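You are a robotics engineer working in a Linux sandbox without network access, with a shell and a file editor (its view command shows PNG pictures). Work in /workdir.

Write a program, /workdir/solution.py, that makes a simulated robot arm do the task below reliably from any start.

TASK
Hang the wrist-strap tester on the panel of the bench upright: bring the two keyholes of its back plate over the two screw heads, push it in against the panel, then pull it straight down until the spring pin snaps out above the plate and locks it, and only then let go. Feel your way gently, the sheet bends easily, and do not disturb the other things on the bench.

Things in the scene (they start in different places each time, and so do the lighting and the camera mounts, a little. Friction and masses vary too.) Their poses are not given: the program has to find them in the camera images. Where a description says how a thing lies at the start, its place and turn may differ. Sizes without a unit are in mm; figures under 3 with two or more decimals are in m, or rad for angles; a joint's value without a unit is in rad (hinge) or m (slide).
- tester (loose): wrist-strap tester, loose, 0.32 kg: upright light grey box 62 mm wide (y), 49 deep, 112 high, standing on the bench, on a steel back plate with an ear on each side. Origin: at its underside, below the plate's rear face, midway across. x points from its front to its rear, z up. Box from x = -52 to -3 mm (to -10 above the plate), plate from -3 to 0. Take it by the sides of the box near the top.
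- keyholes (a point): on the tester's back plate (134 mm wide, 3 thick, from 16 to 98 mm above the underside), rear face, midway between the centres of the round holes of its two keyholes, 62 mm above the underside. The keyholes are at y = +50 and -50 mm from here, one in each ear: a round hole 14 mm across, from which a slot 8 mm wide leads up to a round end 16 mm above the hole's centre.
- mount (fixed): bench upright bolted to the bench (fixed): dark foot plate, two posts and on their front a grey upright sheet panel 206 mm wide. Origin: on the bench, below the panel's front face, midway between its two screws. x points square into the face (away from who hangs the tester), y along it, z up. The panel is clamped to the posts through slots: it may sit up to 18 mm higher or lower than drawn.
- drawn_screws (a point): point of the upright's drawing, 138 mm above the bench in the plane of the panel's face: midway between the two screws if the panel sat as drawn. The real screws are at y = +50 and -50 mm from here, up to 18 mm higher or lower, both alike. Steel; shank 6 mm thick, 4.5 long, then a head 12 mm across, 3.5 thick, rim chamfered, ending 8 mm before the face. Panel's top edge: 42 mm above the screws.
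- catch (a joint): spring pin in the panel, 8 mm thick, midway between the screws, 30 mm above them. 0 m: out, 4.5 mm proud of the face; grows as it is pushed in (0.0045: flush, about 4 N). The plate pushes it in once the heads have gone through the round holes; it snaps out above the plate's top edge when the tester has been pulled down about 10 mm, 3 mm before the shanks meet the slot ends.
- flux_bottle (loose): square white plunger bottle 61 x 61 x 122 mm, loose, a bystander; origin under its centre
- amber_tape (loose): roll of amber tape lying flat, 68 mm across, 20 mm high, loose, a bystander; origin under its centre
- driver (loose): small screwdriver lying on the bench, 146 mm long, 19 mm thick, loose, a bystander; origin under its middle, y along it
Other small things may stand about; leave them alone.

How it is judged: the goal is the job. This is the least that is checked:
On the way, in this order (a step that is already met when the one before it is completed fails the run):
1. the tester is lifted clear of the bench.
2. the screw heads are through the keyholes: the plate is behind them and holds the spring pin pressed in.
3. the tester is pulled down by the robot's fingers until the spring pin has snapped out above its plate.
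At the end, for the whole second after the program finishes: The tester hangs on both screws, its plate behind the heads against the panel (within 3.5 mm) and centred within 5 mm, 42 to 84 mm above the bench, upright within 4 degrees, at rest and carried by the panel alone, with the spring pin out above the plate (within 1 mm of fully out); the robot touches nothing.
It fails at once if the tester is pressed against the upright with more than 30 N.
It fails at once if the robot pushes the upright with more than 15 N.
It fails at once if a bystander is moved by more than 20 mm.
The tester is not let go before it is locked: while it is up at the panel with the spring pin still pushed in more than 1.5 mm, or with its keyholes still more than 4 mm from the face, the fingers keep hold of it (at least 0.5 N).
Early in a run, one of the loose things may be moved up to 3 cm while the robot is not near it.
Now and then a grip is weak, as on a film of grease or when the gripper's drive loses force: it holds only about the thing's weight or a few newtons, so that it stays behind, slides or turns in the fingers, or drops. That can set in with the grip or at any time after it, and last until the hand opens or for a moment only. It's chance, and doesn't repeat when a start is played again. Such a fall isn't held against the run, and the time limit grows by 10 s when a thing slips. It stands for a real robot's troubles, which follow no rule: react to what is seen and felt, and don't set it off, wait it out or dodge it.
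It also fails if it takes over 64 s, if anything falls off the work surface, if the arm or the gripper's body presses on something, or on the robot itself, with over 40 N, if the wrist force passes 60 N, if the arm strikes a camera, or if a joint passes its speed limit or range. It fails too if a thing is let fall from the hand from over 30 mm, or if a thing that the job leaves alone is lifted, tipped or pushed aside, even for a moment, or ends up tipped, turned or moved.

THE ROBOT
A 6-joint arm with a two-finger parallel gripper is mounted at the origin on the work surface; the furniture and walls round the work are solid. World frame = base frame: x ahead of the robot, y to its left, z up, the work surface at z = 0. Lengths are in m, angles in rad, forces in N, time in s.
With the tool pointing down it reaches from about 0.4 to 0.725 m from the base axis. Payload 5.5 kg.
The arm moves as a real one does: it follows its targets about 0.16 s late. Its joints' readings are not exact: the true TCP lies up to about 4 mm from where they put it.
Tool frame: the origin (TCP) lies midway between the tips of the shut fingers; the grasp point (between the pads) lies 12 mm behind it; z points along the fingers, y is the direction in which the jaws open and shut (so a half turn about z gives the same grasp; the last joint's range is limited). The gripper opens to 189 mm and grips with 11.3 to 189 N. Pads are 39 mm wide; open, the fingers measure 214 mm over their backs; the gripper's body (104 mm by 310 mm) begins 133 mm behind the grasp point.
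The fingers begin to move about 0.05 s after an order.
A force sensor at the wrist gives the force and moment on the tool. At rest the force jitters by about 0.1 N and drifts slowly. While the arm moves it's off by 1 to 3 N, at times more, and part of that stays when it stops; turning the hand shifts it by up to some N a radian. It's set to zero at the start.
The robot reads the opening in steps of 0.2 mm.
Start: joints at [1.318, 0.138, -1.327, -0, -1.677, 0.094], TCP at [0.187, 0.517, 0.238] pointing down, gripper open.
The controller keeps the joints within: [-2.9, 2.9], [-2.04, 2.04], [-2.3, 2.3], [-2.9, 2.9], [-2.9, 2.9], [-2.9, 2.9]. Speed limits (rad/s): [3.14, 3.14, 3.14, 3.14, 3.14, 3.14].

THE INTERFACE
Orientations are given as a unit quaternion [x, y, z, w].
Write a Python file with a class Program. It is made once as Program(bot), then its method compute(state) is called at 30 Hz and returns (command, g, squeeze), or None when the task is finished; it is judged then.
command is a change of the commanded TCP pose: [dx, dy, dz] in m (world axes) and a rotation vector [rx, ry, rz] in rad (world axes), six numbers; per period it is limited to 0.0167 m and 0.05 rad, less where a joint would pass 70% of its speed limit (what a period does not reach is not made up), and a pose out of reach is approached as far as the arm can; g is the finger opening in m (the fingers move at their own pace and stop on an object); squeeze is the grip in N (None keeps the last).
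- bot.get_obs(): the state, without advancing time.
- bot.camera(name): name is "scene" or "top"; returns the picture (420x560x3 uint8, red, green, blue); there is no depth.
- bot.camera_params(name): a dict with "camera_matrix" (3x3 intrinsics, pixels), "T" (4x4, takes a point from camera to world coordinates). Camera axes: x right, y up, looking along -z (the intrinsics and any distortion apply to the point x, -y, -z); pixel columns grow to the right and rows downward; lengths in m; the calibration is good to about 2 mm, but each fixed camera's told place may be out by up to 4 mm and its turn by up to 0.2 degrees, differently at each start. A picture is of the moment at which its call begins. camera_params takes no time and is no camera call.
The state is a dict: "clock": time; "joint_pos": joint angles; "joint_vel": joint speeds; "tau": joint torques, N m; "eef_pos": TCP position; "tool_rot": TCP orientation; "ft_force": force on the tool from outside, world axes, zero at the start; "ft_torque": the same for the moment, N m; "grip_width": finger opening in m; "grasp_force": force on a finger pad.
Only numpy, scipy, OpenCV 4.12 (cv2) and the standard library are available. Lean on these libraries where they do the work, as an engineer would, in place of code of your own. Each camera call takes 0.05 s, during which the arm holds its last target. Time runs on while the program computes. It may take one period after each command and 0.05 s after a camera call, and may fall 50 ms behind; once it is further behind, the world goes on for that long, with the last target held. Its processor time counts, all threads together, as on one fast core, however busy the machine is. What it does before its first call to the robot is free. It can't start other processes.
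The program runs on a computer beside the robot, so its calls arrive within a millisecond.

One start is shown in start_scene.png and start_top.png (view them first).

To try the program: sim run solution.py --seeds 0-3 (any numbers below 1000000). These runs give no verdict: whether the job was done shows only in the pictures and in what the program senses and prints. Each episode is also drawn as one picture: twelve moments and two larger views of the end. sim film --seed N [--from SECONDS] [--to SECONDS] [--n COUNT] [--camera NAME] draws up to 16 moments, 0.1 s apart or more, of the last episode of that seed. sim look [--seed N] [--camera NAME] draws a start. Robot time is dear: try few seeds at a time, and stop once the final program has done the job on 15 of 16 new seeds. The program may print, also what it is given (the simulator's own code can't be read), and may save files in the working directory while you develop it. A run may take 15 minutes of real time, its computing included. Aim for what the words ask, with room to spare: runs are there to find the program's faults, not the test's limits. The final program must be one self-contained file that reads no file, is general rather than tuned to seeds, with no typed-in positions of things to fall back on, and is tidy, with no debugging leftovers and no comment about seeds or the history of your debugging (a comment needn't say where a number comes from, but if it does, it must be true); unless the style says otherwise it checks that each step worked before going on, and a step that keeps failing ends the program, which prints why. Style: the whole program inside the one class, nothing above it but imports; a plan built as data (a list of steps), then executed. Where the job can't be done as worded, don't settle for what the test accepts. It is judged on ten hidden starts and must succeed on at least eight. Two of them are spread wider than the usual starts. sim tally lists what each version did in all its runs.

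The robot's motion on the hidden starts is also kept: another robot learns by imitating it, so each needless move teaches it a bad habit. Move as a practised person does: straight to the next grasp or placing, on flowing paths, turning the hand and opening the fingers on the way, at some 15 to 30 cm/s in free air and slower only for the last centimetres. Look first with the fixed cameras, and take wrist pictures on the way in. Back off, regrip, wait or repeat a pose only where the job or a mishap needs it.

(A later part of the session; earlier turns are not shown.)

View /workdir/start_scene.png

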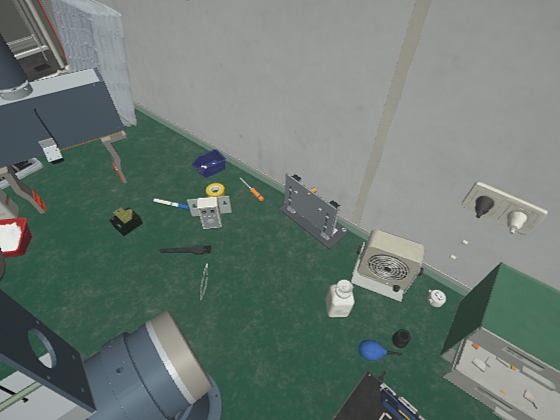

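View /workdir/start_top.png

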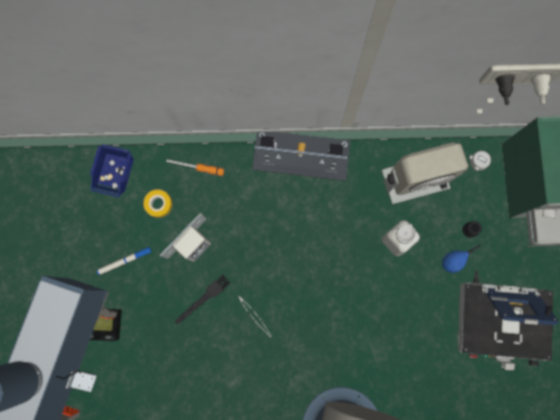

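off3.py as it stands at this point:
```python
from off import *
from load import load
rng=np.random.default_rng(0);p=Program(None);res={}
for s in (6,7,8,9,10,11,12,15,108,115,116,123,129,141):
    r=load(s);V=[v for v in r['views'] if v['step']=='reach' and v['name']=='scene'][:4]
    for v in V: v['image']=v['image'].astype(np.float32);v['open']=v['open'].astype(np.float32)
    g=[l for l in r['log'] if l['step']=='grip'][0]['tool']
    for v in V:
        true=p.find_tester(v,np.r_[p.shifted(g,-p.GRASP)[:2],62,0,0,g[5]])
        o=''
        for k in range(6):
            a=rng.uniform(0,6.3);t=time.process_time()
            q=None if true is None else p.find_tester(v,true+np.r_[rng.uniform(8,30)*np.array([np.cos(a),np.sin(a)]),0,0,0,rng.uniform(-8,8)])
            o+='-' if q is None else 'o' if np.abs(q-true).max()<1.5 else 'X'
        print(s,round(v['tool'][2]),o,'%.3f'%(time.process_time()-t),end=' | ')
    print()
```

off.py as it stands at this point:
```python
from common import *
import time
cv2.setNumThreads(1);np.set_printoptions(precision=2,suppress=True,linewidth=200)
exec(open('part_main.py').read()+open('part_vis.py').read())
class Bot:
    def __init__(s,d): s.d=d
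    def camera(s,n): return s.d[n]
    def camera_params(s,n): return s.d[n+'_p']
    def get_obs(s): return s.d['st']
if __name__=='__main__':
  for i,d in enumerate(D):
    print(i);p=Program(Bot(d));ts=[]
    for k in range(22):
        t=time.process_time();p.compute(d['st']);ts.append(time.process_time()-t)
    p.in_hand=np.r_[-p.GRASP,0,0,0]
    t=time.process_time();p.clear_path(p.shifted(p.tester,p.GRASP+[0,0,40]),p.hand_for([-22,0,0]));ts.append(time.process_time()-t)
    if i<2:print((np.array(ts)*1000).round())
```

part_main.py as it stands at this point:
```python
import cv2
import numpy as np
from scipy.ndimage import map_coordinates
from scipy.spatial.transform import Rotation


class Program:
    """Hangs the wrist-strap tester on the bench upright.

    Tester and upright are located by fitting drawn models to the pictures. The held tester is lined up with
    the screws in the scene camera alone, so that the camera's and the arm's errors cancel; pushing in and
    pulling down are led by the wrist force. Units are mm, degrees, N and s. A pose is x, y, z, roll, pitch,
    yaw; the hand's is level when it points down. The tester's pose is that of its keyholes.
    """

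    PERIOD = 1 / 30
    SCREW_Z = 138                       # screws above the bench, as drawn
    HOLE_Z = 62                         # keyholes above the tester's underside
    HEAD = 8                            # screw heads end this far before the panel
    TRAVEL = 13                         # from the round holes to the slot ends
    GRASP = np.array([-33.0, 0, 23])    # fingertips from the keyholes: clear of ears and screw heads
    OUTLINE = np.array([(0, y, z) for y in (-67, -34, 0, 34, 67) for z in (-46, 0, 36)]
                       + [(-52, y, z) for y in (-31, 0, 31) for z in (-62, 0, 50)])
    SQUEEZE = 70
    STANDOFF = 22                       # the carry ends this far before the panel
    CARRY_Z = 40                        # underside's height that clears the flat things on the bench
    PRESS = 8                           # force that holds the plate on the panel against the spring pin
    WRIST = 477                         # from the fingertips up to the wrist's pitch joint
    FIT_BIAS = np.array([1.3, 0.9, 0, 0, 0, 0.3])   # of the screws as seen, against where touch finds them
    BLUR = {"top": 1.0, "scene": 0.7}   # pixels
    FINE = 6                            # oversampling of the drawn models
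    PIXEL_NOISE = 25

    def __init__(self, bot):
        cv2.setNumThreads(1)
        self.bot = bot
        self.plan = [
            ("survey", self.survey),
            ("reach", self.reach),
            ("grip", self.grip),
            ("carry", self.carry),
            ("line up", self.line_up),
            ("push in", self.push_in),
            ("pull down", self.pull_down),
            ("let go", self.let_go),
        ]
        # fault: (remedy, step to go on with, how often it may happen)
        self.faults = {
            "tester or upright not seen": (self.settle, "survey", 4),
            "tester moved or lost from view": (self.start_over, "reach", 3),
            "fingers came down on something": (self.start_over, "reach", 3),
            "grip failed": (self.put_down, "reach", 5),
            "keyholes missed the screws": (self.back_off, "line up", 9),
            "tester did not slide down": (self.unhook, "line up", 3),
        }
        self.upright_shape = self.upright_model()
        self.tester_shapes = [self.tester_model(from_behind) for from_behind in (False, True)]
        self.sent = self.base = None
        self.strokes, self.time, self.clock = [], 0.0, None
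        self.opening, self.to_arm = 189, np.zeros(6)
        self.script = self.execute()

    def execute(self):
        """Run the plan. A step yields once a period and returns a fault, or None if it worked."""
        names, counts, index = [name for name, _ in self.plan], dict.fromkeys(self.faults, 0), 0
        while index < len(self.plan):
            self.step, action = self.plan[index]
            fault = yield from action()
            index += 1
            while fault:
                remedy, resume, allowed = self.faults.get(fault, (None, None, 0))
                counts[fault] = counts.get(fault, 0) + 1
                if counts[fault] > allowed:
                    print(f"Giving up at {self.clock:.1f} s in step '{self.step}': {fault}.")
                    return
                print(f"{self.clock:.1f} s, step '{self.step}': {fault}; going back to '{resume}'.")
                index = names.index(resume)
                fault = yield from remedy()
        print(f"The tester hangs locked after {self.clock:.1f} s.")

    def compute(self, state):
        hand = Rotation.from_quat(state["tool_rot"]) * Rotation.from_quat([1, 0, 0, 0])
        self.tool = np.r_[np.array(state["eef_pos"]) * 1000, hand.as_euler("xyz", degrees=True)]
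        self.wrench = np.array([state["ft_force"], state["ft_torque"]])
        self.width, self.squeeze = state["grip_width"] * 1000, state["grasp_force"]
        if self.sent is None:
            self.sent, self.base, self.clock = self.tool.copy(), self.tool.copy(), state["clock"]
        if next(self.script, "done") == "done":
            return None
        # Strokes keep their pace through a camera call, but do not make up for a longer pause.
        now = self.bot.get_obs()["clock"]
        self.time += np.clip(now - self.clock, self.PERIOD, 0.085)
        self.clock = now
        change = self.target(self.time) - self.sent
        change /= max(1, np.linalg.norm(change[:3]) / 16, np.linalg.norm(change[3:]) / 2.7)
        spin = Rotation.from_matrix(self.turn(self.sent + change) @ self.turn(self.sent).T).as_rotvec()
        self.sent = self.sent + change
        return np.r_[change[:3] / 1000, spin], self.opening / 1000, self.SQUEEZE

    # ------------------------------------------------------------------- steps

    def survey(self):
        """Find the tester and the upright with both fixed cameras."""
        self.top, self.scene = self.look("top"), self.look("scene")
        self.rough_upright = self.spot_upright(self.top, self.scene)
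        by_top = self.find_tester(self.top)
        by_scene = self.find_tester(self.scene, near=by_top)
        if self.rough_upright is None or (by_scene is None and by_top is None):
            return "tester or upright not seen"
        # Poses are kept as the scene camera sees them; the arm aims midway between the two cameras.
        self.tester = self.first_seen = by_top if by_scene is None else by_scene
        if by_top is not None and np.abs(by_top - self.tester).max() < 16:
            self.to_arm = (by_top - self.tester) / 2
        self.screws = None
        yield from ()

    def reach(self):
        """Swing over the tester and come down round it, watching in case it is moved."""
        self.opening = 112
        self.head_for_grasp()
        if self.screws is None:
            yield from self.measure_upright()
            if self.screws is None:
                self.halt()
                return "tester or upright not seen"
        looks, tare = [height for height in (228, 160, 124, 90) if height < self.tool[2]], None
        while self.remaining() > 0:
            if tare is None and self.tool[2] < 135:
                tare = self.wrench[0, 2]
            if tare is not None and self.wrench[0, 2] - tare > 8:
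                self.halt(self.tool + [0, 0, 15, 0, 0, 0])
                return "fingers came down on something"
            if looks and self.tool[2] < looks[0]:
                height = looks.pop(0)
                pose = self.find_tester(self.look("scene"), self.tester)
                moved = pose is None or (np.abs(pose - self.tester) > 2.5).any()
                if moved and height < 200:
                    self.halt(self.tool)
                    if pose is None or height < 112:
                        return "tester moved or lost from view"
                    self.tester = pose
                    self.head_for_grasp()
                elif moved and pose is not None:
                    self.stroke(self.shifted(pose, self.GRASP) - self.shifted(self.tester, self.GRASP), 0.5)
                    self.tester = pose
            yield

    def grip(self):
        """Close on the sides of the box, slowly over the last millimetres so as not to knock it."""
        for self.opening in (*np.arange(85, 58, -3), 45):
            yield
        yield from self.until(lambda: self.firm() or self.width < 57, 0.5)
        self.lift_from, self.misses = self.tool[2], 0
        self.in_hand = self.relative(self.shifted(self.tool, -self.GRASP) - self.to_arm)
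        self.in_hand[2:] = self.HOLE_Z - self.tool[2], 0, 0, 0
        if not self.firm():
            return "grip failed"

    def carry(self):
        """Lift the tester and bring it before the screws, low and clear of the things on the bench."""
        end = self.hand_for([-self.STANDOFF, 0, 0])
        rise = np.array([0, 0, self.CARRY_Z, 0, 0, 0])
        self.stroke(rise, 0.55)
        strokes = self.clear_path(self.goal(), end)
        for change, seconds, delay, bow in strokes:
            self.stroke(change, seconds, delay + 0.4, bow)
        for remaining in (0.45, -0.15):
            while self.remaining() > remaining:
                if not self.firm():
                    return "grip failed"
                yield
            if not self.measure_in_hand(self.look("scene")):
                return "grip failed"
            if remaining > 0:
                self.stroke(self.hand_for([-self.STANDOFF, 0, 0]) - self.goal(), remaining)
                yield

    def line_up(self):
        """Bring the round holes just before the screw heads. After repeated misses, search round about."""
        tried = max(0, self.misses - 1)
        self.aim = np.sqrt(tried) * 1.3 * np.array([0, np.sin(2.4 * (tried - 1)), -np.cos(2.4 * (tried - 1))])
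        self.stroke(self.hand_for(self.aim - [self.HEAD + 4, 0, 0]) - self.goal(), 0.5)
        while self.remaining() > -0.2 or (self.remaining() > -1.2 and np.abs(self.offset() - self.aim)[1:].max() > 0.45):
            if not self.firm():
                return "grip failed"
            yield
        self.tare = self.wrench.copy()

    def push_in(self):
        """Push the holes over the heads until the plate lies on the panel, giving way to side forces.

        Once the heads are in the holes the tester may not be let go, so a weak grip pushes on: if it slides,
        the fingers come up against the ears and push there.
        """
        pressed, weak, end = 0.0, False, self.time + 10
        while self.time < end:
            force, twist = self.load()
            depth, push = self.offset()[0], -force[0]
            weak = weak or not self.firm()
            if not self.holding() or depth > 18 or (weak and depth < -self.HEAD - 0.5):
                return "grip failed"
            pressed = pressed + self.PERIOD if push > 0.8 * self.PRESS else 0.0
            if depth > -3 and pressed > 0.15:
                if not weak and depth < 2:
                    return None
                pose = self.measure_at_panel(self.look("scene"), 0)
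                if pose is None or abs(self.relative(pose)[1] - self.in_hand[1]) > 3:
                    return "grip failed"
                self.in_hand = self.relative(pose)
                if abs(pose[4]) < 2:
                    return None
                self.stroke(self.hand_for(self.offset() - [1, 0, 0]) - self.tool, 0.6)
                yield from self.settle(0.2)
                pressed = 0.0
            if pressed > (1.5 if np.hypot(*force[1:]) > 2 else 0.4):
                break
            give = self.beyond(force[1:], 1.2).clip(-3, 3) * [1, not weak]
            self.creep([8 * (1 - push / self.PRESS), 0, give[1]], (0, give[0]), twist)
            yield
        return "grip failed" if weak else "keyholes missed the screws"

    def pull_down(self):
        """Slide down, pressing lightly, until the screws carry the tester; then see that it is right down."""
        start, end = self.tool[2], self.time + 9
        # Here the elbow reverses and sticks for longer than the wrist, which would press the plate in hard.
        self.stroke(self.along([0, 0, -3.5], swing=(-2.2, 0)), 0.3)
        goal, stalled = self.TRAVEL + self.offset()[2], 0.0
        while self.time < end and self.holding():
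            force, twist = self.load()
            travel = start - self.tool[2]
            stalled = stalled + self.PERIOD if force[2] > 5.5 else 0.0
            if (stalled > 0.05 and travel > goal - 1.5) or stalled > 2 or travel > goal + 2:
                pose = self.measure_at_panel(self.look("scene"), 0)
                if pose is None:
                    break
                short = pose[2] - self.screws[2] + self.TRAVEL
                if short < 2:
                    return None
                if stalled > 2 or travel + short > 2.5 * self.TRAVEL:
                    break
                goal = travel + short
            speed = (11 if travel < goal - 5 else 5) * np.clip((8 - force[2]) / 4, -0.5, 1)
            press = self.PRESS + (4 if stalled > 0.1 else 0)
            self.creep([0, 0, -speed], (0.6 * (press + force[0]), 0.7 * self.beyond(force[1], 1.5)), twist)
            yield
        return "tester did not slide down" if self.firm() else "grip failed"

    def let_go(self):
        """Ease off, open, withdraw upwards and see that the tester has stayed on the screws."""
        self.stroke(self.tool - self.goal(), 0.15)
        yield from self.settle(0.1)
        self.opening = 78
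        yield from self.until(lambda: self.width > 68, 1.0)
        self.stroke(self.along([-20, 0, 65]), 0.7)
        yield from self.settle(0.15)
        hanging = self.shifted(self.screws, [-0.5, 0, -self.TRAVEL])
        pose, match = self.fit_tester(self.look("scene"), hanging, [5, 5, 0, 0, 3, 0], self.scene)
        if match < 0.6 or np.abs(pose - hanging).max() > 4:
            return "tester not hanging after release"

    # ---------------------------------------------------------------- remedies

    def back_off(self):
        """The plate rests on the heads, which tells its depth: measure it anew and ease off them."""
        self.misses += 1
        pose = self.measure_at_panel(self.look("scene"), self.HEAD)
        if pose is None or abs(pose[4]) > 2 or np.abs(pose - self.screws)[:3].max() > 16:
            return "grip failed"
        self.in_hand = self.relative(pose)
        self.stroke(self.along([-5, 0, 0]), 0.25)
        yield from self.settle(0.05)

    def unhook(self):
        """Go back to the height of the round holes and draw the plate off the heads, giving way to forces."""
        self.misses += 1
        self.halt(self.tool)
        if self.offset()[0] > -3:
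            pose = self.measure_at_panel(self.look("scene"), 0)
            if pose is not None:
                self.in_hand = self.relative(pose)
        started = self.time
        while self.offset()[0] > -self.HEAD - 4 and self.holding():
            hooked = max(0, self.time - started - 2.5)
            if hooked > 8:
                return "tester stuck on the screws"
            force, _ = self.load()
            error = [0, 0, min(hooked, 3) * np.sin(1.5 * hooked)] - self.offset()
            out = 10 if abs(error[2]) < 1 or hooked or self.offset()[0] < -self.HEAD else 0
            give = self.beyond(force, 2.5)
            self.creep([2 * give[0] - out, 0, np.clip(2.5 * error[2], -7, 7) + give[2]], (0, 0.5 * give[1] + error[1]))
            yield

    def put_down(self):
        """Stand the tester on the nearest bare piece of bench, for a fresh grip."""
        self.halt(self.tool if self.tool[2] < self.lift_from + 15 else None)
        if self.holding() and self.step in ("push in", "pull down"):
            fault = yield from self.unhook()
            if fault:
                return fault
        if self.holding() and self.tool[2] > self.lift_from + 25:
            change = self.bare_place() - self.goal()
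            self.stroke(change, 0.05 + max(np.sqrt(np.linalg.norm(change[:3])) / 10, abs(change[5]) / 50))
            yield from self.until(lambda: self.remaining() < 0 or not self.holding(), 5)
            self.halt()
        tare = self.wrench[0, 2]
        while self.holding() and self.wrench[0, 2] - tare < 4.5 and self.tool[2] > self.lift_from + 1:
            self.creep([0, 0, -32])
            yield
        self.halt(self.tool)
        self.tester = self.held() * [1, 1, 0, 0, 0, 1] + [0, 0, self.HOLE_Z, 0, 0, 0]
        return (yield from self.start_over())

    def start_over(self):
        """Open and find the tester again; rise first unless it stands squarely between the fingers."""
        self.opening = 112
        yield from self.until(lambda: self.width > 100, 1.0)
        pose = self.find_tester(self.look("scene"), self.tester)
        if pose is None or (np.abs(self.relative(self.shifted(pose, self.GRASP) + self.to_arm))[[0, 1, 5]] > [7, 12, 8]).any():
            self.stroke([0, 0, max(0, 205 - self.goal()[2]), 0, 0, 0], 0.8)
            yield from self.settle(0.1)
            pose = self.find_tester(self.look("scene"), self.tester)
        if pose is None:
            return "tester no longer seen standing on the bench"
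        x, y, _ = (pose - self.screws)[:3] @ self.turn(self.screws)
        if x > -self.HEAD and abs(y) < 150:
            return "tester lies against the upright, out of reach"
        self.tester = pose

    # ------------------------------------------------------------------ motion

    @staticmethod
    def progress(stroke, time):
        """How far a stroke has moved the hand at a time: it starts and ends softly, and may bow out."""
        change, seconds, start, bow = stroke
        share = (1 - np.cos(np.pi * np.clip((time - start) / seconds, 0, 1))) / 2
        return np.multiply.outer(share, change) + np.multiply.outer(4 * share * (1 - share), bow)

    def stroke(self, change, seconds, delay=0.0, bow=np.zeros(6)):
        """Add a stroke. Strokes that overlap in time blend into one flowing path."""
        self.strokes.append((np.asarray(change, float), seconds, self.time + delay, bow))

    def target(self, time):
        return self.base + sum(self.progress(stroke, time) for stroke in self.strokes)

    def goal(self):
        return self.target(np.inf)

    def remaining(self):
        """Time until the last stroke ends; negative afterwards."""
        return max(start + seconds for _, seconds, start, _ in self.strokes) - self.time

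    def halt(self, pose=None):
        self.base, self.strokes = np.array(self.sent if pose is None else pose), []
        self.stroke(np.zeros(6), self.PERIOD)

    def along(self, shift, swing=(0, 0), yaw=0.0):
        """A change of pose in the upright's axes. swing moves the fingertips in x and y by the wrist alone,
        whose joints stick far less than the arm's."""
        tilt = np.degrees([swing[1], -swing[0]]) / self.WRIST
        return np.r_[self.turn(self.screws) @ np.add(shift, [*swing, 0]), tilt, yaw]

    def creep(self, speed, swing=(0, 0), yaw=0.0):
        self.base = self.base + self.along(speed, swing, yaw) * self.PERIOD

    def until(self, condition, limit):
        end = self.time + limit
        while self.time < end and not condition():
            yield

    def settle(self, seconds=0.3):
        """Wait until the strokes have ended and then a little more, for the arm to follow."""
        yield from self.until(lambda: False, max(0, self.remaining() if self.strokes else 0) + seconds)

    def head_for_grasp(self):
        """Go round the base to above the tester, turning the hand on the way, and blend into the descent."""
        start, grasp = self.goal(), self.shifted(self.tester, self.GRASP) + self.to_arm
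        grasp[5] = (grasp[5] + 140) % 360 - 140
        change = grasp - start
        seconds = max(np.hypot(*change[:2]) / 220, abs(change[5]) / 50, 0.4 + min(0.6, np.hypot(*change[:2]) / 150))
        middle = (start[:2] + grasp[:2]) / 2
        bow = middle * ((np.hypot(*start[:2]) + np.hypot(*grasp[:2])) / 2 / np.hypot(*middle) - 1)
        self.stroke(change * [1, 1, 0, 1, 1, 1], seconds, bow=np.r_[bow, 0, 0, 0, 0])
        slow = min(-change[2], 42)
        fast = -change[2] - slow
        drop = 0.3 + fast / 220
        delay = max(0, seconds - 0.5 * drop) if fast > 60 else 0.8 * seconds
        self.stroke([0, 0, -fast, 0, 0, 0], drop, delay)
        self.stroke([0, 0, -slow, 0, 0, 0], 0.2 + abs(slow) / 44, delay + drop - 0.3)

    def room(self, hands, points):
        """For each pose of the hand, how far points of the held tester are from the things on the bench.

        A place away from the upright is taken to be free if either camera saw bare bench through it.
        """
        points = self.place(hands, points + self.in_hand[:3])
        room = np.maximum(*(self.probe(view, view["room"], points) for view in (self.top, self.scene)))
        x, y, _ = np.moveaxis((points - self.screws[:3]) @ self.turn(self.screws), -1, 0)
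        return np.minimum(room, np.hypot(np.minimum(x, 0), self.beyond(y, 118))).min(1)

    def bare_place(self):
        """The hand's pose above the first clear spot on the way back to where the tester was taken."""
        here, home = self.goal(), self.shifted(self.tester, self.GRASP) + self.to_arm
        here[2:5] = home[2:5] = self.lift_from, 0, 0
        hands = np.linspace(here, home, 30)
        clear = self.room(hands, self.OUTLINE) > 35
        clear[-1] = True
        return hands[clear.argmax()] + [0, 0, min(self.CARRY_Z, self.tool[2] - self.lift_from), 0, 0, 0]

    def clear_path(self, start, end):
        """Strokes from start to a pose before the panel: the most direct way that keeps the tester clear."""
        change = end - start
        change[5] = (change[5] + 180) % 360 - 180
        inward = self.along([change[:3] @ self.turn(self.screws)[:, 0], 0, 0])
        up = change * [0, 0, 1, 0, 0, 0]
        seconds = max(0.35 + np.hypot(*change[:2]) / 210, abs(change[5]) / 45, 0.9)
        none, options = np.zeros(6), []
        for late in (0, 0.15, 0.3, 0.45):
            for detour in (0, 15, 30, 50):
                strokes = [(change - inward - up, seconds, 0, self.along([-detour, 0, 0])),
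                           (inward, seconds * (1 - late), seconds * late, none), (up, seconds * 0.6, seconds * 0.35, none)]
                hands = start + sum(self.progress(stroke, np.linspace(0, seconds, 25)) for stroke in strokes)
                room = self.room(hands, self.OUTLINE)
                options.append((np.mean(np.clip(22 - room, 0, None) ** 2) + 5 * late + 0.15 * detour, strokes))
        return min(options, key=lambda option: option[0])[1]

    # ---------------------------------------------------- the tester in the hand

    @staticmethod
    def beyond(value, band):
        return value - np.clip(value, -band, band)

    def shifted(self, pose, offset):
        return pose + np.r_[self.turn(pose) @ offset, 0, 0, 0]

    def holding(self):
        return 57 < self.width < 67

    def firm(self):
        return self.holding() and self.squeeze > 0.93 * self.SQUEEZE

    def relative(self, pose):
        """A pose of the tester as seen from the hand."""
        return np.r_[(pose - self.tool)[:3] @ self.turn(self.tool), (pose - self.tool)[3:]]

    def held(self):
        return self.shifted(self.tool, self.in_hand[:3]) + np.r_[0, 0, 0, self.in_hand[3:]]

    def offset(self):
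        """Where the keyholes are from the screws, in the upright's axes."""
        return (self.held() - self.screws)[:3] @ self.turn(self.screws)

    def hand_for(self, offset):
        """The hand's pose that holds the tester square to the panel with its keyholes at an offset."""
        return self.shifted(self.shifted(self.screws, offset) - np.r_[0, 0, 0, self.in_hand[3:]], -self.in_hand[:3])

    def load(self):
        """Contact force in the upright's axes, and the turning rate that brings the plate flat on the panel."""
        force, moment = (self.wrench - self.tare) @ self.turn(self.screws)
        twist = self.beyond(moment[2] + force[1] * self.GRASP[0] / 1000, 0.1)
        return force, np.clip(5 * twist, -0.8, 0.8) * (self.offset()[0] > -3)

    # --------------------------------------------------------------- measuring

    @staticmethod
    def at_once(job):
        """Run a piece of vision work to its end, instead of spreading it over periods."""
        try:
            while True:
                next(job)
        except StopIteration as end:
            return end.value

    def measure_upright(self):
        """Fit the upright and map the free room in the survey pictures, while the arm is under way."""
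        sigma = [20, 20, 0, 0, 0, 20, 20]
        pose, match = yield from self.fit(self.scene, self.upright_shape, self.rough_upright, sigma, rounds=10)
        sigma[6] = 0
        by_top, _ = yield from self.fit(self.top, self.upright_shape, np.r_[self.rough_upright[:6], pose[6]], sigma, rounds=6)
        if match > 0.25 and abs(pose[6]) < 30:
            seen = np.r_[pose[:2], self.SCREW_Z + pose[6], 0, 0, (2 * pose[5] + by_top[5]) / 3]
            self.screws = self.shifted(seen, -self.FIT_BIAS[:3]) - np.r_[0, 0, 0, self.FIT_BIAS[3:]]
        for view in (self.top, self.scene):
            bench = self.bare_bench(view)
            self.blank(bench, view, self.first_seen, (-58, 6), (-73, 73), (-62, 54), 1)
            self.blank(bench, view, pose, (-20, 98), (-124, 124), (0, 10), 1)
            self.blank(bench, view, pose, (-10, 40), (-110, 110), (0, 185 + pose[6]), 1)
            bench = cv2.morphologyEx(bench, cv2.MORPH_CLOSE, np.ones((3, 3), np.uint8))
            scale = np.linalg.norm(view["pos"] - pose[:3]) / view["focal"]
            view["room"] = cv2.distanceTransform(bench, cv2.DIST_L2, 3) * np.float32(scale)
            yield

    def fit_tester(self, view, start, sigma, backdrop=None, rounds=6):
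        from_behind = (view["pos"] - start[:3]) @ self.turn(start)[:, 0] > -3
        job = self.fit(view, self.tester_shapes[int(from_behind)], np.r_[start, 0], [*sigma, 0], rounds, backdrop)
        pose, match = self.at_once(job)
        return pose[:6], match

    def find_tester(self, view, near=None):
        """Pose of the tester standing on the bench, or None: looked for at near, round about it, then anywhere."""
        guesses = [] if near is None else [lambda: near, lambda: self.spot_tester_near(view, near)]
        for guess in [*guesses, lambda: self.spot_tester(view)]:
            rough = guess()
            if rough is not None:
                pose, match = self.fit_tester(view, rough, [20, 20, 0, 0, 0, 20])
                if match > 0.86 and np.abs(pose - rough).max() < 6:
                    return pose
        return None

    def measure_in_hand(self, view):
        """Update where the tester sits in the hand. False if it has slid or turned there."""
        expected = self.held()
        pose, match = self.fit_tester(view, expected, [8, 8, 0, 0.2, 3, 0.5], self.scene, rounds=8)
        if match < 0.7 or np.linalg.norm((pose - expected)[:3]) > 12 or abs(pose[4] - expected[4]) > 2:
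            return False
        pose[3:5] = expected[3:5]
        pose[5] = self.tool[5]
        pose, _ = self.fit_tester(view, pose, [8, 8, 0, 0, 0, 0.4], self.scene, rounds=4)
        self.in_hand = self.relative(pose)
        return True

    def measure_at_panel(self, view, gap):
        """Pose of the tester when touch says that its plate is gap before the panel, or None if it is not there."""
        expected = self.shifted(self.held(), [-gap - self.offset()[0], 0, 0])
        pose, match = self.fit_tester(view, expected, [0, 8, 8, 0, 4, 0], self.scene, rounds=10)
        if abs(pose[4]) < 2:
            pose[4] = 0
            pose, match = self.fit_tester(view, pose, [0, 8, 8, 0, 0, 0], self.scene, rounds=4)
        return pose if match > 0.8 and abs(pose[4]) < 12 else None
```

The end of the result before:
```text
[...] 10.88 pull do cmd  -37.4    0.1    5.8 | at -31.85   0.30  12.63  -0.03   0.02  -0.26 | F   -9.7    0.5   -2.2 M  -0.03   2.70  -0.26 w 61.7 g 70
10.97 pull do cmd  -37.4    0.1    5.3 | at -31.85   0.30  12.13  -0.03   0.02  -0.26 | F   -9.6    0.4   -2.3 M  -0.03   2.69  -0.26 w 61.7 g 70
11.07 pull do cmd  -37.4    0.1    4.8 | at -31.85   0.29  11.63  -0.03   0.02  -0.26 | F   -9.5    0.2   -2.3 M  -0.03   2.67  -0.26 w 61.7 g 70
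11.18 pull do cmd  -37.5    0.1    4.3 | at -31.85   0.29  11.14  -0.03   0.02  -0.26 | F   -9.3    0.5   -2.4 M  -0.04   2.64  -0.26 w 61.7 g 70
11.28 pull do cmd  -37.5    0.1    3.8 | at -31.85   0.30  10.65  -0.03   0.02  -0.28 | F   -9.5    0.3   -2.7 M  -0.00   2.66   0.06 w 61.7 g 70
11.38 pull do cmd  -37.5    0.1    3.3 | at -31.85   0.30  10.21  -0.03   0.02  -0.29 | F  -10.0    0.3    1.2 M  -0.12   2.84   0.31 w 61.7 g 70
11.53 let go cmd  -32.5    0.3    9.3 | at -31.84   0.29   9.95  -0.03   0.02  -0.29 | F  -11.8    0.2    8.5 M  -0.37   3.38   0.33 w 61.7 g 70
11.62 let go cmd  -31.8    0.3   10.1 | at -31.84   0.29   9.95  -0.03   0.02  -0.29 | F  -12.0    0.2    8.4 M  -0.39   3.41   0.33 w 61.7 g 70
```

```bash
cd /workdir; python3 - <<'E'
s=open('part_main.py').read()
def sub(a,b):
    global s
    assert a in s,a; s=s.replace(a,b)
sub('''            if rough is not None:
                pose, match = self.fit_tester(view, rough, [20, 20, 0, 0, 0, 20])
                if match > 0.86 and np.abs(pose - rough).max() < 6:
                    return pose
''','''            for _ in range(0 if rough is None else 3):
                pose, match = self.fit_tester(view, rough, [20, 20, 0, 0, 0, 20], rounds=4)
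                if match > 0.86 and np.abs(pose - rough).max() < 1:
                    return pose
                if match < 0.6:
                    break
                rough = pose
''')
sub("205 - self.goal()","215 - self.goal()")
sub('''            speed = (11 if travel < goal - 5 else 5) * np.clip((8 - force[2]) / 4, -0.5, 1)
''','''            speed = 11 if 1 < travel < goal - 4.5 else 5.5
            speed *= np.clip((8 - force[2]) / 4, -0.5, 1) * np.clip((self.PRESS + 9 + force[0]) / 4, 0, 1)
''')
sub("(0.6 * (press + force[0]),","(0.7 * (press + force[0]),")
sub("self.along([0, 0, -3.5], swing=(-2.2, 0))","self.along([0, 0, -4], swing=(-2.5, 0))")
open('part_main.py','w').write(s)
E
OPENBLAS_NUM_THREADS=1 python3 off3.py;OPENBLAS_NUM_THREADS=1 python3 off2.py | grep -c 'FAIL\|\[0\. 0\.\]'; cat part_main.py part_vis.py > solution.py; cat solution.py
```

```text
6 225 oooooo 0.071 | 6 155 oooooo 0.111 | 6 122 oooooo 0.095 | 
7 228 oooooo 0.109 | 7 158 oooooo 0.056 | 7 124 oooooo 0.118 | 
8 228 oooooo 0.057 | 8 160 oooooo 0.094 | 8 123 oooooo 0.066 | 
9 227 oooooo 0.119 | 9 158 oooooo 0.059 | 9 123 oooooo 0.092 | 
10 227 oooooo 0.112 | 10 157 oooooo 0.112 | 10 123 oooooo 0.097 | 10 123 oooooo 0.120 | 
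11 227 oooooo 0.096 | 11 157 oooooo 0.118 | 11 123 oooooo 0.062 | 
12 227 oooooo 0.132 | 12 156 oooooo 0.104 | 12 122 oooooo 0.142 | 12 90 oooooo 0.178 | 
15 227 oooooo 0.155 | 15 157 o-ooo- 0.096 | 15 123 oo--o- 0.214 | 15 89 ------ 0.096 | 
108 225 oooooo 0.098 | 108 155 oooooo 0.147 | 108 122 oooooo 0.068 | 108 90 oooooo 0.100 | 
115 228 oooooo 0.187 | 115 155 oooooo 0.122 | 115 122 oooooo 0.123 | 115 89 oooooo 0.123 | 
116 226 oooooo 0.056 | 116 156 oooooo 0.057 | 116 122 oooooo 0.065 | 116 89 oooooo 0.086 | 
123 225 oooooo 0.056 | 123 160 oooooo 0.081 | 123 123 oooooo 0.123 | 123 90 oooooo 0.082 | 
129 228 oooooo 0.078 | 129 158 oooooo 0.097 | 129 123 oooooo 0.106 | 129 90 oooooo 0.051 | 
141 225 oooooo 0.079 | 141 155 oooooo 0.080 | 141 123 oooooo 0.098 | 141 89 oooooo 0.065 | 
0
import cv2
import numpy as np
from scipy.ndimage import map_coordinates
from scipy.spatial.transform import Rotation


class Program:
    """Hangs the wrist-strap tester on the bench upright.

    Tester and upright are located by fitting drawn models to the pictures. The held tester is lined up with
    the screws in the scene camera alone, so that the camera's and the arm's errors cancel; pushing in and
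    pulling down are led by the wrist force. Units are mm, degrees, N and s. A pose is x, y, z, roll, pitch,
    yaw; the hand's is level when it points down. The tester's pose is that of its keyholes.
    """

    PERIOD = 1 / 30
    SCREW_Z = 138                       # screws above the bench, as drawn
    HOLE_Z = 62                         # keyholes above the tester's underside
    HEAD = 8                            # screw heads end this far before the panel
    TRAVEL = 13                         # from the round holes to the slot ends
    GRASP = np.array([-33.0, 0, 23])    # fingertips from the keyholes: clear of ears and screw heads
    OUTLINE = np.array([(0, y, z) for y in (-67, -34, 0, 34, 67) for z in (-46, 0, 36)]
                       + [(-52, y, z) for y in (-31, 0, 31) for z in (-62, 0, 50)])
    SQUEEZE = 70
    STANDOFF = 22                       # the carry ends this far before the panel
    CARRY_Z = 40                        # underside's height that clears the flat things on the bench
    PRESS = 8                           # force that holds the plate on the panel against the spring pin
    WRIST = 477                         # from the fingertips up to the wrist's pitch joint
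    FIT_BIAS = np.array([1.3, 0.9, 0, 0, 0, 0.3])   # of the screws as seen, against where touch finds them
    BLUR = {"top": 1.0, "scene": 0.7}   # pixels
    FINE = 6                            # oversampling of the drawn models
    PIXEL_NOISE = 25

    def __init__(self, bot):
        cv2.setNumThreads(1)
        self.bot = bot
        self.plan = [
            ("survey", self.survey),
            ("reach", self.reach),
            ("grip", self.grip),
            ("carry", self.carry),
            ("line up", self.line_up),
            ("push in", self.push_in),
            ("pull down", self.pull_down),
            ("let go", self.let_go),
        ]
        # fault: (remedy, step to go on with, how often it may happen)
        self.faults = {
            "tester or upright not seen": (self.settle, "survey", 4),
            "tester moved or lost from view": (self.start_over, "reach", 3),
            "fingers came down on something": (self.start_over, "reach", 3),
            "grip failed": (self.put_down, "reach", 5),
            "keyholes missed the screws": (self.back_off, "line up", 9),
            "tester did not slide down": (self.unhook, "line up", 3),
        }
        self.upright_shape = self.upright_model()
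        self.tester_shapes = [self.tester_model(from_behind) for from_behind in (False, True)]
        self.sent = self.base = None
        self.strokes, self.time, self.clock = [], 0.0, None
        self.opening, self.to_arm = 189, np.zeros(6)
        self.script = self.execute()

    def execute(self):
        """Run the plan. A step yields once a period and returns a fault, or None if it worked."""
        names, counts, index = [name for name, _ in self.plan], dict.fromkeys(self.faults, 0), 0
        while index < len(self.plan):
            self.step, action = self.plan[index]
            fault = yield from action()
            index += 1
            while fault:
                remedy, resume, allowed = self.faults.get(fault, (None, None, 0))
                counts[fault] = counts.get(fault, 0) + 1
                if counts[fault] > allowed:
                    print(f"Giving up at {self.clock:.1f} s in step '{self.step}': {fault}.")
                    return
                print(f"{self.clock:.1f} s, step '{self.step}': {fault}; going back to '{resume}'.")
                index = names.index(resume)
                fault = yield from remedy()
        print(f"The tester hangs locked after {self.clock:.1f} s.")

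    def compute(self, state):
        hand = Rotation.from_quat(state["tool_rot"]) * Rotation.from_quat([1, 0, 0, 0])
        self.tool = np.r_[np.array(state["eef_pos"]) * 1000, hand.as_euler("xyz", degrees=True)]
        self.wrench = np.array([state["ft_force"], state["ft_torque"]])
        self.width, self.squeeze = state["grip_width"] * 1000, state["grasp_force"]
        if self.sent is None:
            self.sent, self.base, self.clock = self.tool.copy(), self.tool.copy(), state["clock"]
        if next(self.script, "done") == "done":
            return None
        # Strokes keep their pace through a camera call, but do not make up for a longer pause.
        now = self.bot.get_obs()["clock"]
        self.time += np.clip(now - self.clock, self.PERIOD, 0.085)
        self.clock = now
        change = self.target(self.time) - self.sent
        change /= max(1, np.linalg.norm(change[:3]) / 16, np.linalg.norm(change[3:]) / 2.7)
        spin = Rotation.from_matrix(self.turn(self.sent + change) @ self.turn(self.sent).T).as_rotvec()
        self.sent = self.sent + change
        return np.r_[change[:3] / 1000, spin], self.opening / 1000, self.SQUEEZE

    # ------------------------------------------------------------------- steps

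    def survey(self):
        """Find the tester and the upright with both fixed cameras."""
        self.top, self.scene = self.look("top"), self.look("scene")
        self.rough_upright = self.spot_upright(self.top, self.scene)
        by_top = self.find_tester(self.top)
        by_scene = self.find_tester(self.scene, near=by_top)
        if self.rough_upright is None or (by_scene is None and by_top is None):
            return "tester or upright not seen"
        # Poses are kept as the scene camera sees them; the arm aims midway between the two cameras.
        self.tester = self.first_seen = by_top if by_scene is None else by_scene
        if by_top is not None and np.abs(by_top - self.tester).max() < 16:
            self.to_arm = (by_top - self.tester) / 2
        self.screws = None
        yield from ()

    def reach(self):
        """Swing over the tester and come down round it, watching in case it is moved."""
        self.opening = 112
        self.head_for_grasp()
        if self.screws is None:
            yield from self.measure_upright()
            if self.screws is None:
                self.halt()
                return "tester or upright not seen"
        looks, tare = [height for height in (228, 160, 124, 90) if height < self.tool[2]], None
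        while self.remaining() > 0:
            if tare is None and self.tool[2] < 135:
                tare = self.wrench[0, 2]
            if tare is not None and self.wrench[0, 2] - tare > 8:
                self.halt(self.tool + [0, 0, 15, 0, 0, 0])
                return "fingers came down on something"
            if looks and self.tool[2] < looks[0]:
                height = looks.pop(0)
                pose = self.find_tester(self.look("scene"), self.tester)
                moved = pose is None or (np.abs(pose - self.tester) > 2.5).any()
                if moved and height < 200:
                    self.halt(self.tool)
                    if pose is None or height < 112:
                        return "tester moved or lost from view"
                    self.tester = pose
                    self.head_for_grasp()
                elif moved and pose is not None:
                    self.stroke(self.shifted(pose, self.GRASP) - self.shifted(self.tester, self.GRASP), 0.5)
                    self.tester = pose
            yield

    def grip(self):
        """Close on the sides of the box, slowly over the last millimetres so as not to knock it."""
        for self.opening in (*np.arange(85, 58, -3), 45):
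            yield
        yield from self.until(lambda: self.firm() or self.width < 57, 0.5)
        self.lift_from, self.misses = self.tool[2], 0
        self.in_hand = self.relative(self.shifted(self.tool, -self.GRASP) - self.to_arm)
        self.in_hand[2:] = self.HOLE_Z - self.tool[2], 0, 0, 0
        if not self.firm():
            return "grip failed"

    def carry(self):
        """Lift the tester and bring it before the screws, low and clear of the things on the bench."""
        end = self.hand_for([-self.STANDOFF, 0, 0])
        rise = np.array([0, 0, self.CARRY_Z, 0, 0, 0])
        self.stroke(rise, 0.55)
        strokes = self.clear_path(self.goal(), end)
        for change, seconds, delay, bow in strokes:
            self.stroke(change, seconds, delay + 0.4, bow)
        for remaining in (0.45, -0.15):
            while self.remaining() > remaining:
                if not self.firm():
                    return "grip failed"
                yield
            if not self.measure_in_hand(self.look("scene")):
                return "grip failed"
            if remaining > 0:
                self.stroke(self.hand_for([-self.STANDOFF, 0, 0]) - self.goal(), remaining)
                yield

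    def line_up(self):
        """Bring the round holes just before the screw heads. After repeated misses, search round about."""
        tried = max(0, self.misses - 1)
        self.aim = np.sqrt(tried) * 1.3 * np.array([0, np.sin(2.4 * (tried - 1)), -np.cos(2.4 * (tried - 1))])
        self.stroke(self.hand_for(self.aim - [self.HEAD + 4, 0, 0]) - self.goal(), 0.5)
        while self.remaining() > -0.2 or (self.remaining() > -1.2 and np.abs(self.offset() - self.aim)[1:].max() > 0.45):
            if not self.firm():
                return "grip failed"
            yield
        self.tare = self.wrench.copy()

    def push_in(self):
        """Push the holes over the heads until the plate lies on the panel, giving way to side forces.

        Once the heads are in the holes the tester may not be let go, so a weak grip pushes on: if it slides,
        the fingers come up against the ears and push there.
        """
        pressed, weak, end = 0.0, False, self.time + 10
        while self.time < end:
            force, twist = self.load()
            depth, push = self.offset()[0], -force[0]
            weak = weak or not self.firm()
            if not self.holding() or depth > 18 or (weak and depth < -self.HEAD - 0.5):
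                return "grip failed"
            pressed = pressed + self.PERIOD if push > 0.8 * self.PRESS else 0.0
            if depth > -3 and pressed > 0.15:
                if not weak and depth < 2:
                    return None
                pose = self.measure_at_panel(self.look("scene"), 0)
                if pose is None or abs(self.relative(pose)[1] - self.in_hand[1]) > 3:
                    return "grip failed"
                self.in_hand = self.relative(pose)
                if abs(pose[4]) < 2:
                    return None
                self.stroke(self.hand_for(self.offset() - [1, 0, 0]) - self.tool, 0.6)
                yield from self.settle(0.2)
                pressed = 0.0
            if pressed > (1.5 if np.hypot(*force[1:]) > 2 else 0.4):
                break
            give = self.beyond(force[1:], 1.2).clip(-3, 3) * [1, not weak]
            self.creep([8 * (1 - push / self.PRESS), 0, give[1]], (0, give[0]), twist)
            yield
        return "grip failed" if weak else "keyholes missed the screws"

    def pull_down(self):
        """Slide down, pressing lightly, until the screws carry the tester; then see that it is right down."""
        start, end = self.tool[2], self.time + 9
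        # Here the elbow reverses and sticks for longer than the wrist, which would press the plate in hard.
        self.stroke(self.along([0, 0, -4], swing=(-2.5, 0)), 0.3)
        goal, stalled = self.TRAVEL + self.offset()[2], 0.0
        while self.time < end and self.holding():
            force, twist = self.load()
            travel = start - self.tool[2]
            stalled = stalled + self.PERIOD if force[2] > 5.5 else 0.0
            if (stalled > 0.05 and travel > goal - 1.5) or stalled > 2 or travel > goal + 2:
                pose = self.measure_at_panel(self.look("scene"), 0)
                if pose is None:
                    break
                short = pose[2] - self.screws[2] + self.TRAVEL
                if short < 2:
                    return None
                if stalled > 2 or travel + short > 2.5 * self.TRAVEL:
                    break
                goal = travel + short
            speed = 11 if 1 < travel < goal - 4.5 else 5.5
            speed *= np.clip((8 - force[2]) / 4, -0.5, 1) * np.clip((self.PRESS + 9 + force[0]) / 4, 0, 1)
            press = self.PRESS + (4 if stalled > 0.1 else 0)
            self.creep([0, 0, -speed], (0.7 * (press + force[0]), 0.7 * self.beyond(force[1], 1.5)), twist)
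            yield
        return "tester did not slide down" if self.firm() else "grip failed"

    def let_go(self):
        """Ease off, open, withdraw upwards and see that the tester has stayed on the screws."""
        self.stroke(self.tool - self.goal(), 0.15)
        yield from self.settle(0.1)
        self.opening = 78
        yield from self.until(lambda: self.width > 68, 1.0)
        self.stroke(self.along([-20, 0, 65]), 0.7)
        yield from self.settle(0.15)
        hanging = self.shifted(self.screws, [-0.5, 0, -self.TRAVEL])
        pose, match = self.fit_tester(self.look("scene"), hanging, [5, 5, 0, 0, 3, 0], self.scene)
        if match < 0.6 or np.abs(pose - hanging).max() > 4:
            return "tester not hanging after release"

    # ---------------------------------------------------------------- remedies

    def back_off(self):
        """The plate rests on the heads, which tells its depth: measure it anew and ease off them."""
        self.misses += 1
        pose = self.measure_at_panel(self.look("scene"), self.HEAD)
< truncated lines 283-568 >
...], []
        for i in range(12):
            normal = np.array([0, np.sin(i * np.pi / 6), np.cos(i * np.pi / 6)])
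            shade = "top" if normal[2] > 0.7 else "flank" if normal[2] > 0.2 else "side"
            faces.append((np.array([near[i], near[i + 1], far[i + 1], far[i]]), normal, f"{name} {shade}"))
        return faces + [(near[:-1], np.array([-1.0, 0, 0]), f"{name} side")]

    @staticmethod
    def model(fixed, sliding=()):
        """Pack faces, listed far to near, for drawing. The sliding ones move with the panel."""
        faces = [*fixed, *sliding]
        paints = ["background"] + sorted({f[2] for f in faces})
        ends = np.cumsum([0] + [len(f[0]) for f in faces])
        return dict(points=np.concatenate([f[0] for f in faces]), ends=ends, paints=len(paints),
                    normals=np.array([f[1] for f in faces]), paint=[paints.index(f[2]) for f in faces],
                    slides=np.outer(np.arange(ends[-1]) >= ends[len(fixed)], [0, 0, 1]))

    def upright_model(self):
        """The upright, with its origin on the bench. Foot, posts and pin housing are measured from pictures."""
        frame = self.box("foot", (-12.5, 91), (-117.5, 117.5), (0, 7.5))
        frame += self.box("left post", (3, 34), (62.5, 92.5), (7.5, 159.5), lid="cap")
        frame += self.box("right post", (3, 34), (-92.5, -62.5), (7.5, 159.5), lid="cap")
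        z = self.SCREW_Z
        panel = self.stud("brass", (3, 24.5), 0, z + 30, 7.2)
        panel += self.box("panel", (0, 3), (-103, 103), (z - 95, z + 42))
        panel += self.stud("ring", (-0.3, 0), 0, z + 30, 7.2) + self.stud("steel", (-4.5, 0), 0, z + 30, 4)
        for y in (-50, 50):
            panel += self.stud("steel", (-4.5, 0), y, z, 3) + self.stud("steel", (-8, -4.5), y, z, 6)
        return self.model(frame, panel)

    def tester_model(self, from_behind):
        """The tester, with its origin at the keyholes. The case and its controls are measured from pictures."""
        z, front = -self.HOLE_Z, -52.4
        plate = self.box("plate", (-3, 0), (-67, 67), (z + 16, z + 98))
        for y in (-50, 50):
            *wall, (mouth, outward, _) = self.stud("hole", (-3, 0), y, 0, 7)
            slot = self.box("slot", (-3, 0), (y - 4, y + 4), (0, 14.5))[0][0]
            plate += [(mouth, outward, "keyhole"), (slot, outward, "keyhole")]
            plate += [(corners, -normal, "plate 21" if normal[2] < -0.7 else "hole wall")
                      for corners, normal, _ in wall if normal[2] < 0.1 and not from_behind]
        case = self.box("case", (front, -3), (-30.4, 30.4), (z + 4, z + 98))
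        case += self.box("case", (front, -11.4), (-30.4, 30.4), (z + 98, z + 112), lid="lid")
        case += self.box("inset", (front, 0), (-25.5, 25.5), (z + 6, z + 104.6))[:1]
        case += self.stud("button", (front - 3, front), 0, z + 40.2, 10.7)
        for y in (-15, 0, 15):
            case += self.stud("lamp", (front - 3.8, front), y, z + 65, 4.3)
        for y in (-13, 13):
            case += self.stud("socket", (front - 1.9, front), y, z + 91.6, 6.5)
        return self.model(case + plate if from_behind else plate + case)

    # ------------------------------------------------------------------ vision

    def look(self, name):
        """A picture with its camera, and a mask of what the hand leaves in view."""
        params = self.bot.camera_params(name)
        matrix, place = np.array(params["camera_matrix"]), np.array(params["T"])
        image = self.bot.camera(name).astype(np.float32)
        if name == "scene":
            image = cv2.GaussianBlur(image, (0, 0), self.BLUR[name])
        view = dict(image=image, blur=self.BLUR[name], focal=matrix[0, 0], centre=matrix[:2, 2],
                    pos=place[:3, 3] * 1000, rot=place[:3, :3], open=np.ones(image.shape[:2], np.float32))
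        across = (view["pos"] - self.tool[:3]) @ self.turn(self.tool)[:, 1]
        parts = [((-42, 42), (-158, 158), (145, 260)), ((-70, -40), (-16, 16), (135, 175))]
        parts += [((-22, 22), side * (self.width / 2 + np.array([-3, 17])), (-2, 145))
                  for side in (-1, 1) if side * across > -self.width / 2]
        for part in parts:
            self.blank(view["open"], view, self.tool - self.to_arm, *part, 0)
        return view

    def blank(self, layer, view, pose, x, y, z, value):
        """Fill the outline of a box in an image layer."""
        corners = self.project(view, self.grid(x, y, z) @ self.turn(pose).T + pose[:3])
        cv2.fillConvexPoly(layer, cv2.convexHull(np.rint(corners).astype(np.int32)), value)

    @staticmethod
    def project(view, points):
        local = (points - view["pos"]) @ view["rot"]
        return local[..., :2] / local[..., 2:] * view["focal"] * [-1, 1] + view["centre"]

    @staticmethod
    def unproject(view, pixel, height):
        ray = view["rot"] @ np.r_[(pixel - view["centre"]) / view["focal"] * [1, -1], -1]
        return view["pos"] + ray * (height - view["pos"][2]) / ray[2]

    @staticmethod
    def turn(pose):
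        """Rotation of a pose: x, y, z, then roll, pitch and yaw in degrees."""
        return Rotation.from_euler("xyz", pose[..., 3:6], degrees=True).as_matrix()

    def place(self, poses, points):
        """Model points in the world, one row for each pose."""
        return np.asarray(points, float) @ self.turn(poses).transpose(0, 2, 1) + poses[:, None, :3]

    def probe(self, view, layer, points):
        """Values of an image layer where rows of world points are seen."""
        return map_coordinates(layer, np.moveaxis(self.project(view, points)[..., ::-1], -1, 0), order=1)

    @staticmethod
    def grid(*axes):
        return np.stack(np.meshgrid(*axes, indexing="ij"), -1).reshape(-1, len(axes)).astype(float)

    @staticmethod
    def blobs(mask, least, most):
        _, _, stats, centres = cv2.connectedComponentsWithStats(mask.astype(np.uint8))
        return centres[(stats[:, cv2.CC_STAT_AREA] >= least) & (stats[:, cv2.CC_STAT_AREA] <= most)]

    @staticmethod
    def ridges(view):
        grey = cv2.cvtColor(view["image"], cv2.COLOR_RGB2GRAY)
        return cv2.morphologyEx(grey, cv2.MORPH_TOPHAT, np.ones((5, 5), np.uint8))

    @staticmethod
    def whiteness(view):
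        """About 1 where the picture is at its whitest."""
        red, green, blue = cv2.split(view["image"])
        white = cv2.min(cv2.min(red, green), blue)
        return white / np.float32(np.percentile(white[::3, ::3], 99.5))

    @staticmethod
    def bare_bench(view):
        red, green, blue = cv2.split(view["image"])
        return ((green > 1.15 * red) & (green > 1.05 * blue)).astype(np.uint8)

    def spot_tester_near(self, view, near):
        """Rough pose close to a known one: a white lid above a darker front, and no bench showing through."""
        steps = np.arange(-39, 40, 3)
        poses = near + self.grid(steps, steps, [0], [0], [0], [-12, -6, 0, 6, 12])
        lid, front = self.grid([-49, -32, -15], [-27, 0, 27], [50]), self.grid([-52], [-25, 25], [-52, -10, 40])
        points = self.place(poses, np.r_[lid, front, self.grid([-3], [-63, 63], [-40, 30])])
        white = self.probe(view, self.whiteness(view), points[:, :15])
        wrong = self.probe(view, self.bare_bench(view).astype(np.float32), points)
        wrong[:, :9] += np.clip(2 * (0.9 - white[:, :9]), 0, 1)
        wrong[:, 9:15] += np.clip(2 * (white[:, 9:] - 0.5), 0, 1)
        seen = self.probe(view, view["open"], points)
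        return poses[(wrong * seen + 0.1 * (1 - seen)).sum(1).argmin()]

    def spot_tester(self, view):
        """Rough pose of the standing tester: a bright lid with a thin ear on each side. None if unseen."""
        white = self.whiteness(view)
        patches, lids = cv2.morphologyEx(white, cv2.MORPH_OPEN, np.ones((5, 5), np.uint8)), []
        for share in (0.8, 0.68, 0.92):
            for pixel in self.blobs(patches > share, 100, 900):
                lid = self.unproject(view, pixel, 112)
                if 250 < np.hypot(*lid[:2]) < 800 and all(np.linalg.norm(lid - other) > 5 for other in lids):
                    lids.append(lid)
        if not lids:
            return None
        trials = self.grid([26, 28.5, 31, 33.5], [-2, 2], [self.HOLE_Z - 112], [0], [0], np.arange(-180, 180, 3))
        trials[:, :3] = np.einsum("nij,nj->ni", self.turn(trials), trials[:, :3])
        poses = np.concatenate([trials + np.r_[c, 0, 0, 0] for c in lids])
        ears = self.probe(view, self.ridges(view), self.place(poses, self.grid([-1.5], np.r_[-62:-41:5, 42:63:5], [36])))
        ears = ears[:, :5].mean(1), ears[:, 5:].mean(1)
        inside = self.probe(view, white, self.place(poses, self.grid([-47, -15], [-26, 0, 26], [50]))).min(1)
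        around = [[-58, -20, 50], [-58, 20, 50], [-40, -37, 50], [-40, 37, 50]]
        outside = self.probe(view, white, self.place(poses, around)).max(1)
        score = np.minimum(*ears) * np.clip(inside - outside, 0, None) / 220
        return poses[score.argmax()] if score.max() > 0.015 else None

    def spot_upright(self, top, scene):
        """Rough pose and panel shift of the upright: a brass housing behind a long bright edge. None if unseen."""
        red, green, blue = cv2.split(top["image"])
        brass = (red > green) & (green > 1.45 * blue) & (green > 0.68 * red) & (red > 90)
        z = self.SCREW_Z
        housings = [self.unproject(top, c, z + 35) * [1, 1, 0] for c in self.blobs(brass, 20, 130)]
        if not housings:
            return None
        marks = np.r_[self.grid([-5], [-50, 50], [z + 4]), self.grid([1.5], np.linspace(-98, 98, 16), [z + 42])]

        def match(view, poses):
            values = self.probe(view, self.ridges(view), self.place(poses, marks))
            return values[:, 2:].mean(1) * values[:, :2].min(1)

        trials = self.grid(np.arange(-19, -8, 1.5), [-2, 0, 2], [0], [0], [0], np.arange(-60, 61, 1.0))
        trials[:, :3] = np.einsum("nij,nj->ni", self.turn(trials), trials[:, :3])
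        poses = np.concatenate([trials + np.r_[c, 0, 0, 0] for c in housings])
        score = match(top, poses)
        if score.max() < 100:
            return None
        poses = poses[score.argmax()] + self.grid([0], np.arange(-12, 13, 1.5), np.arange(-32, 33, 1.5), [0], [0], [-1, 0, 1])
        red, green, blue = cv2.split(scene["image"])
        yellow = self.probe(scene, green - blue, self.place(poses, [[20, 0, z + 35]]))[:, 0]
        pose = poses[(match(scene, poses) * yellow).argmax()]
        return np.r_[pose[:2], 0, pose[3:], pose[2]]

    def draw(self, view, model, pose, window, palette):
        """The model in a window of the picture, oversampled, each face in its paint's colour."""
        corner, size = window
        rot = self.turn(pose)
        points = (model["points"] + model["slides"] * pose[6]) @ rot.T + pose[:3]
        pixels = np.rint(((self.project(view, points) - corner + 0.5) * self.FINE - 0.5) * 16).astype(np.int32)
        ends = model["ends"]
        facing = np.einsum("ij,ij->i", model["normals"] @ rot.T, view["pos"] - points[ends[:-1]]) > 0
        canvas = np.zeros((size[1] * self.FINE, size[0] * self.FINE, len(palette[0])), np.uint8)
        for i in np.flatnonzero(facing):
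            cv2.fillConvexPoly(canvas, pixels[ends[i]:ends[i + 1]], palette[model["paint"][i]], shift=4)
        return canvas

    def fit(self, view, model, start, sigma, rounds, backdrop=None):
        """Refine a pose by drawing the model and comparing it with the picture, one round in each period.

        sigma says how far the pose may lie from start, in the model's own axes, and how far the panel may
        slide; 0 holds a figure. The paints' colours are fitted too. backdrop is a view without the model.
        Returns the pose and the share of the contrast with the surroundings that the model explains.
        """
        pose, sigma = np.array(start, float), np.asarray(sigma, float)
        axes = np.eye(7)
        axes[:3, :3] = self.turn(pose).T
        axes, sigma = axes[sigma > 0], sigma[sigma > 0]
        outline = self.project(view, (model["points"] + model["slides"] * pose[6]) @ self.turn(pose).T + pose[:3])
        low = np.maximum(outline.min(0).astype(int) - 6, 0)
        high = np.minimum(outline.max(0).astype(int) + 8, view["image"].shape[1::-1])
        if (high - low).min() < 10:
            return pose, 0.0
        (width, height), paints = high - low, model["paints"]
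        window, crop = (low, high - low), np.s_[low[1]:high[1], low[0]:high[0]]
        image, in_view = view["image"][crop], view["open"][crop]
        known = 0 if backdrop is None else backdrop["image"][crop]
        cell = np.add.outer(np.arange(height * self.FINE) // self.FINE * width, np.arange(width * self.FINE) // self.FINE)

        def blur(layers, radius=view["blur"]):
            return cv2.GaussianBlur(layers.astype(np.float32), (0, 0), radius)

        def picture(at):
            layers = self.draw(view, model, at, window, palette)
            layers = blur(cv2.resize(layers, (width, height), interpolation=cv2.INTER_AREA))
            return (layers[..., :3] + (1 - layers[..., 3:] / 255) * behind).reshape(-1, 3)

        for count in range(rounds):
            labels = self.draw(view, model, pose, window, [[i] for i in range(paints)])[..., 0]
            cover = np.bincount((cell * paints + labels).ravel(), minlength=width * height * paints)
            cover = blur(cover.reshape(height, width, paints) / self.FINE ** 2)
            clear = (cover[..., 0] > 0.98) * in_view
            behind = known + blur((image - known) * clear[..., None], 1.5) / (blur(clear, 1.5)[..., None] + 1e-6)
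            shares, wanted = cover[..., 1:].reshape(width * height, -1), (image - cover[..., :1] * behind).reshape(-1, 3)
            weight = in_view.ravel()
            for _ in range(3):
                weighted = shares.T * weight
                colours = np.linalg.solve(weighted @ shares + 0.01 * np.eye(paints - 1), weighted @ wanted + 0.01 * 128)
                error = wanted - shares @ colours.clip(0, 255)
                weight = in_view.ravel() / (1 + (error ** 2).mean(1) / max(10, 40 / 2 ** count) ** 2)
            palette = [[0] * 4] + [[*colour, 255] for colour in colours.clip(0, 255).tolist()]
            if count % 2 == 0:
                slopes = np.array([(picture(pose + 0.7 * axis) - picture(pose - 0.7 * axis)) / 1.4 for axis in axes])
            weighted = (slopes * weight[:, None]).reshape(len(axes), -1) / self.PIXEL_NOISE ** 2
            normal = weighted @ slopes.reshape(len(axes), -1).T + np.diag(sigma ** -2)
            pose += np.linalg.solve(normal, 1.3 * weighted @ error.ravel() + axes @ (start - pose) / sigma ** 2) @ axes
            yield
        body = ((1 - cover[..., 0]) * in_view).ravel()
        colours = image.reshape(-1, 3)
        spread = colours - body @ colours / (body.sum() + 1e-6)
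        return pose, 1 - body @ (error ** 2).sum(1) / (body @ (spread ** 2).sum(1) + 1e-6)
```

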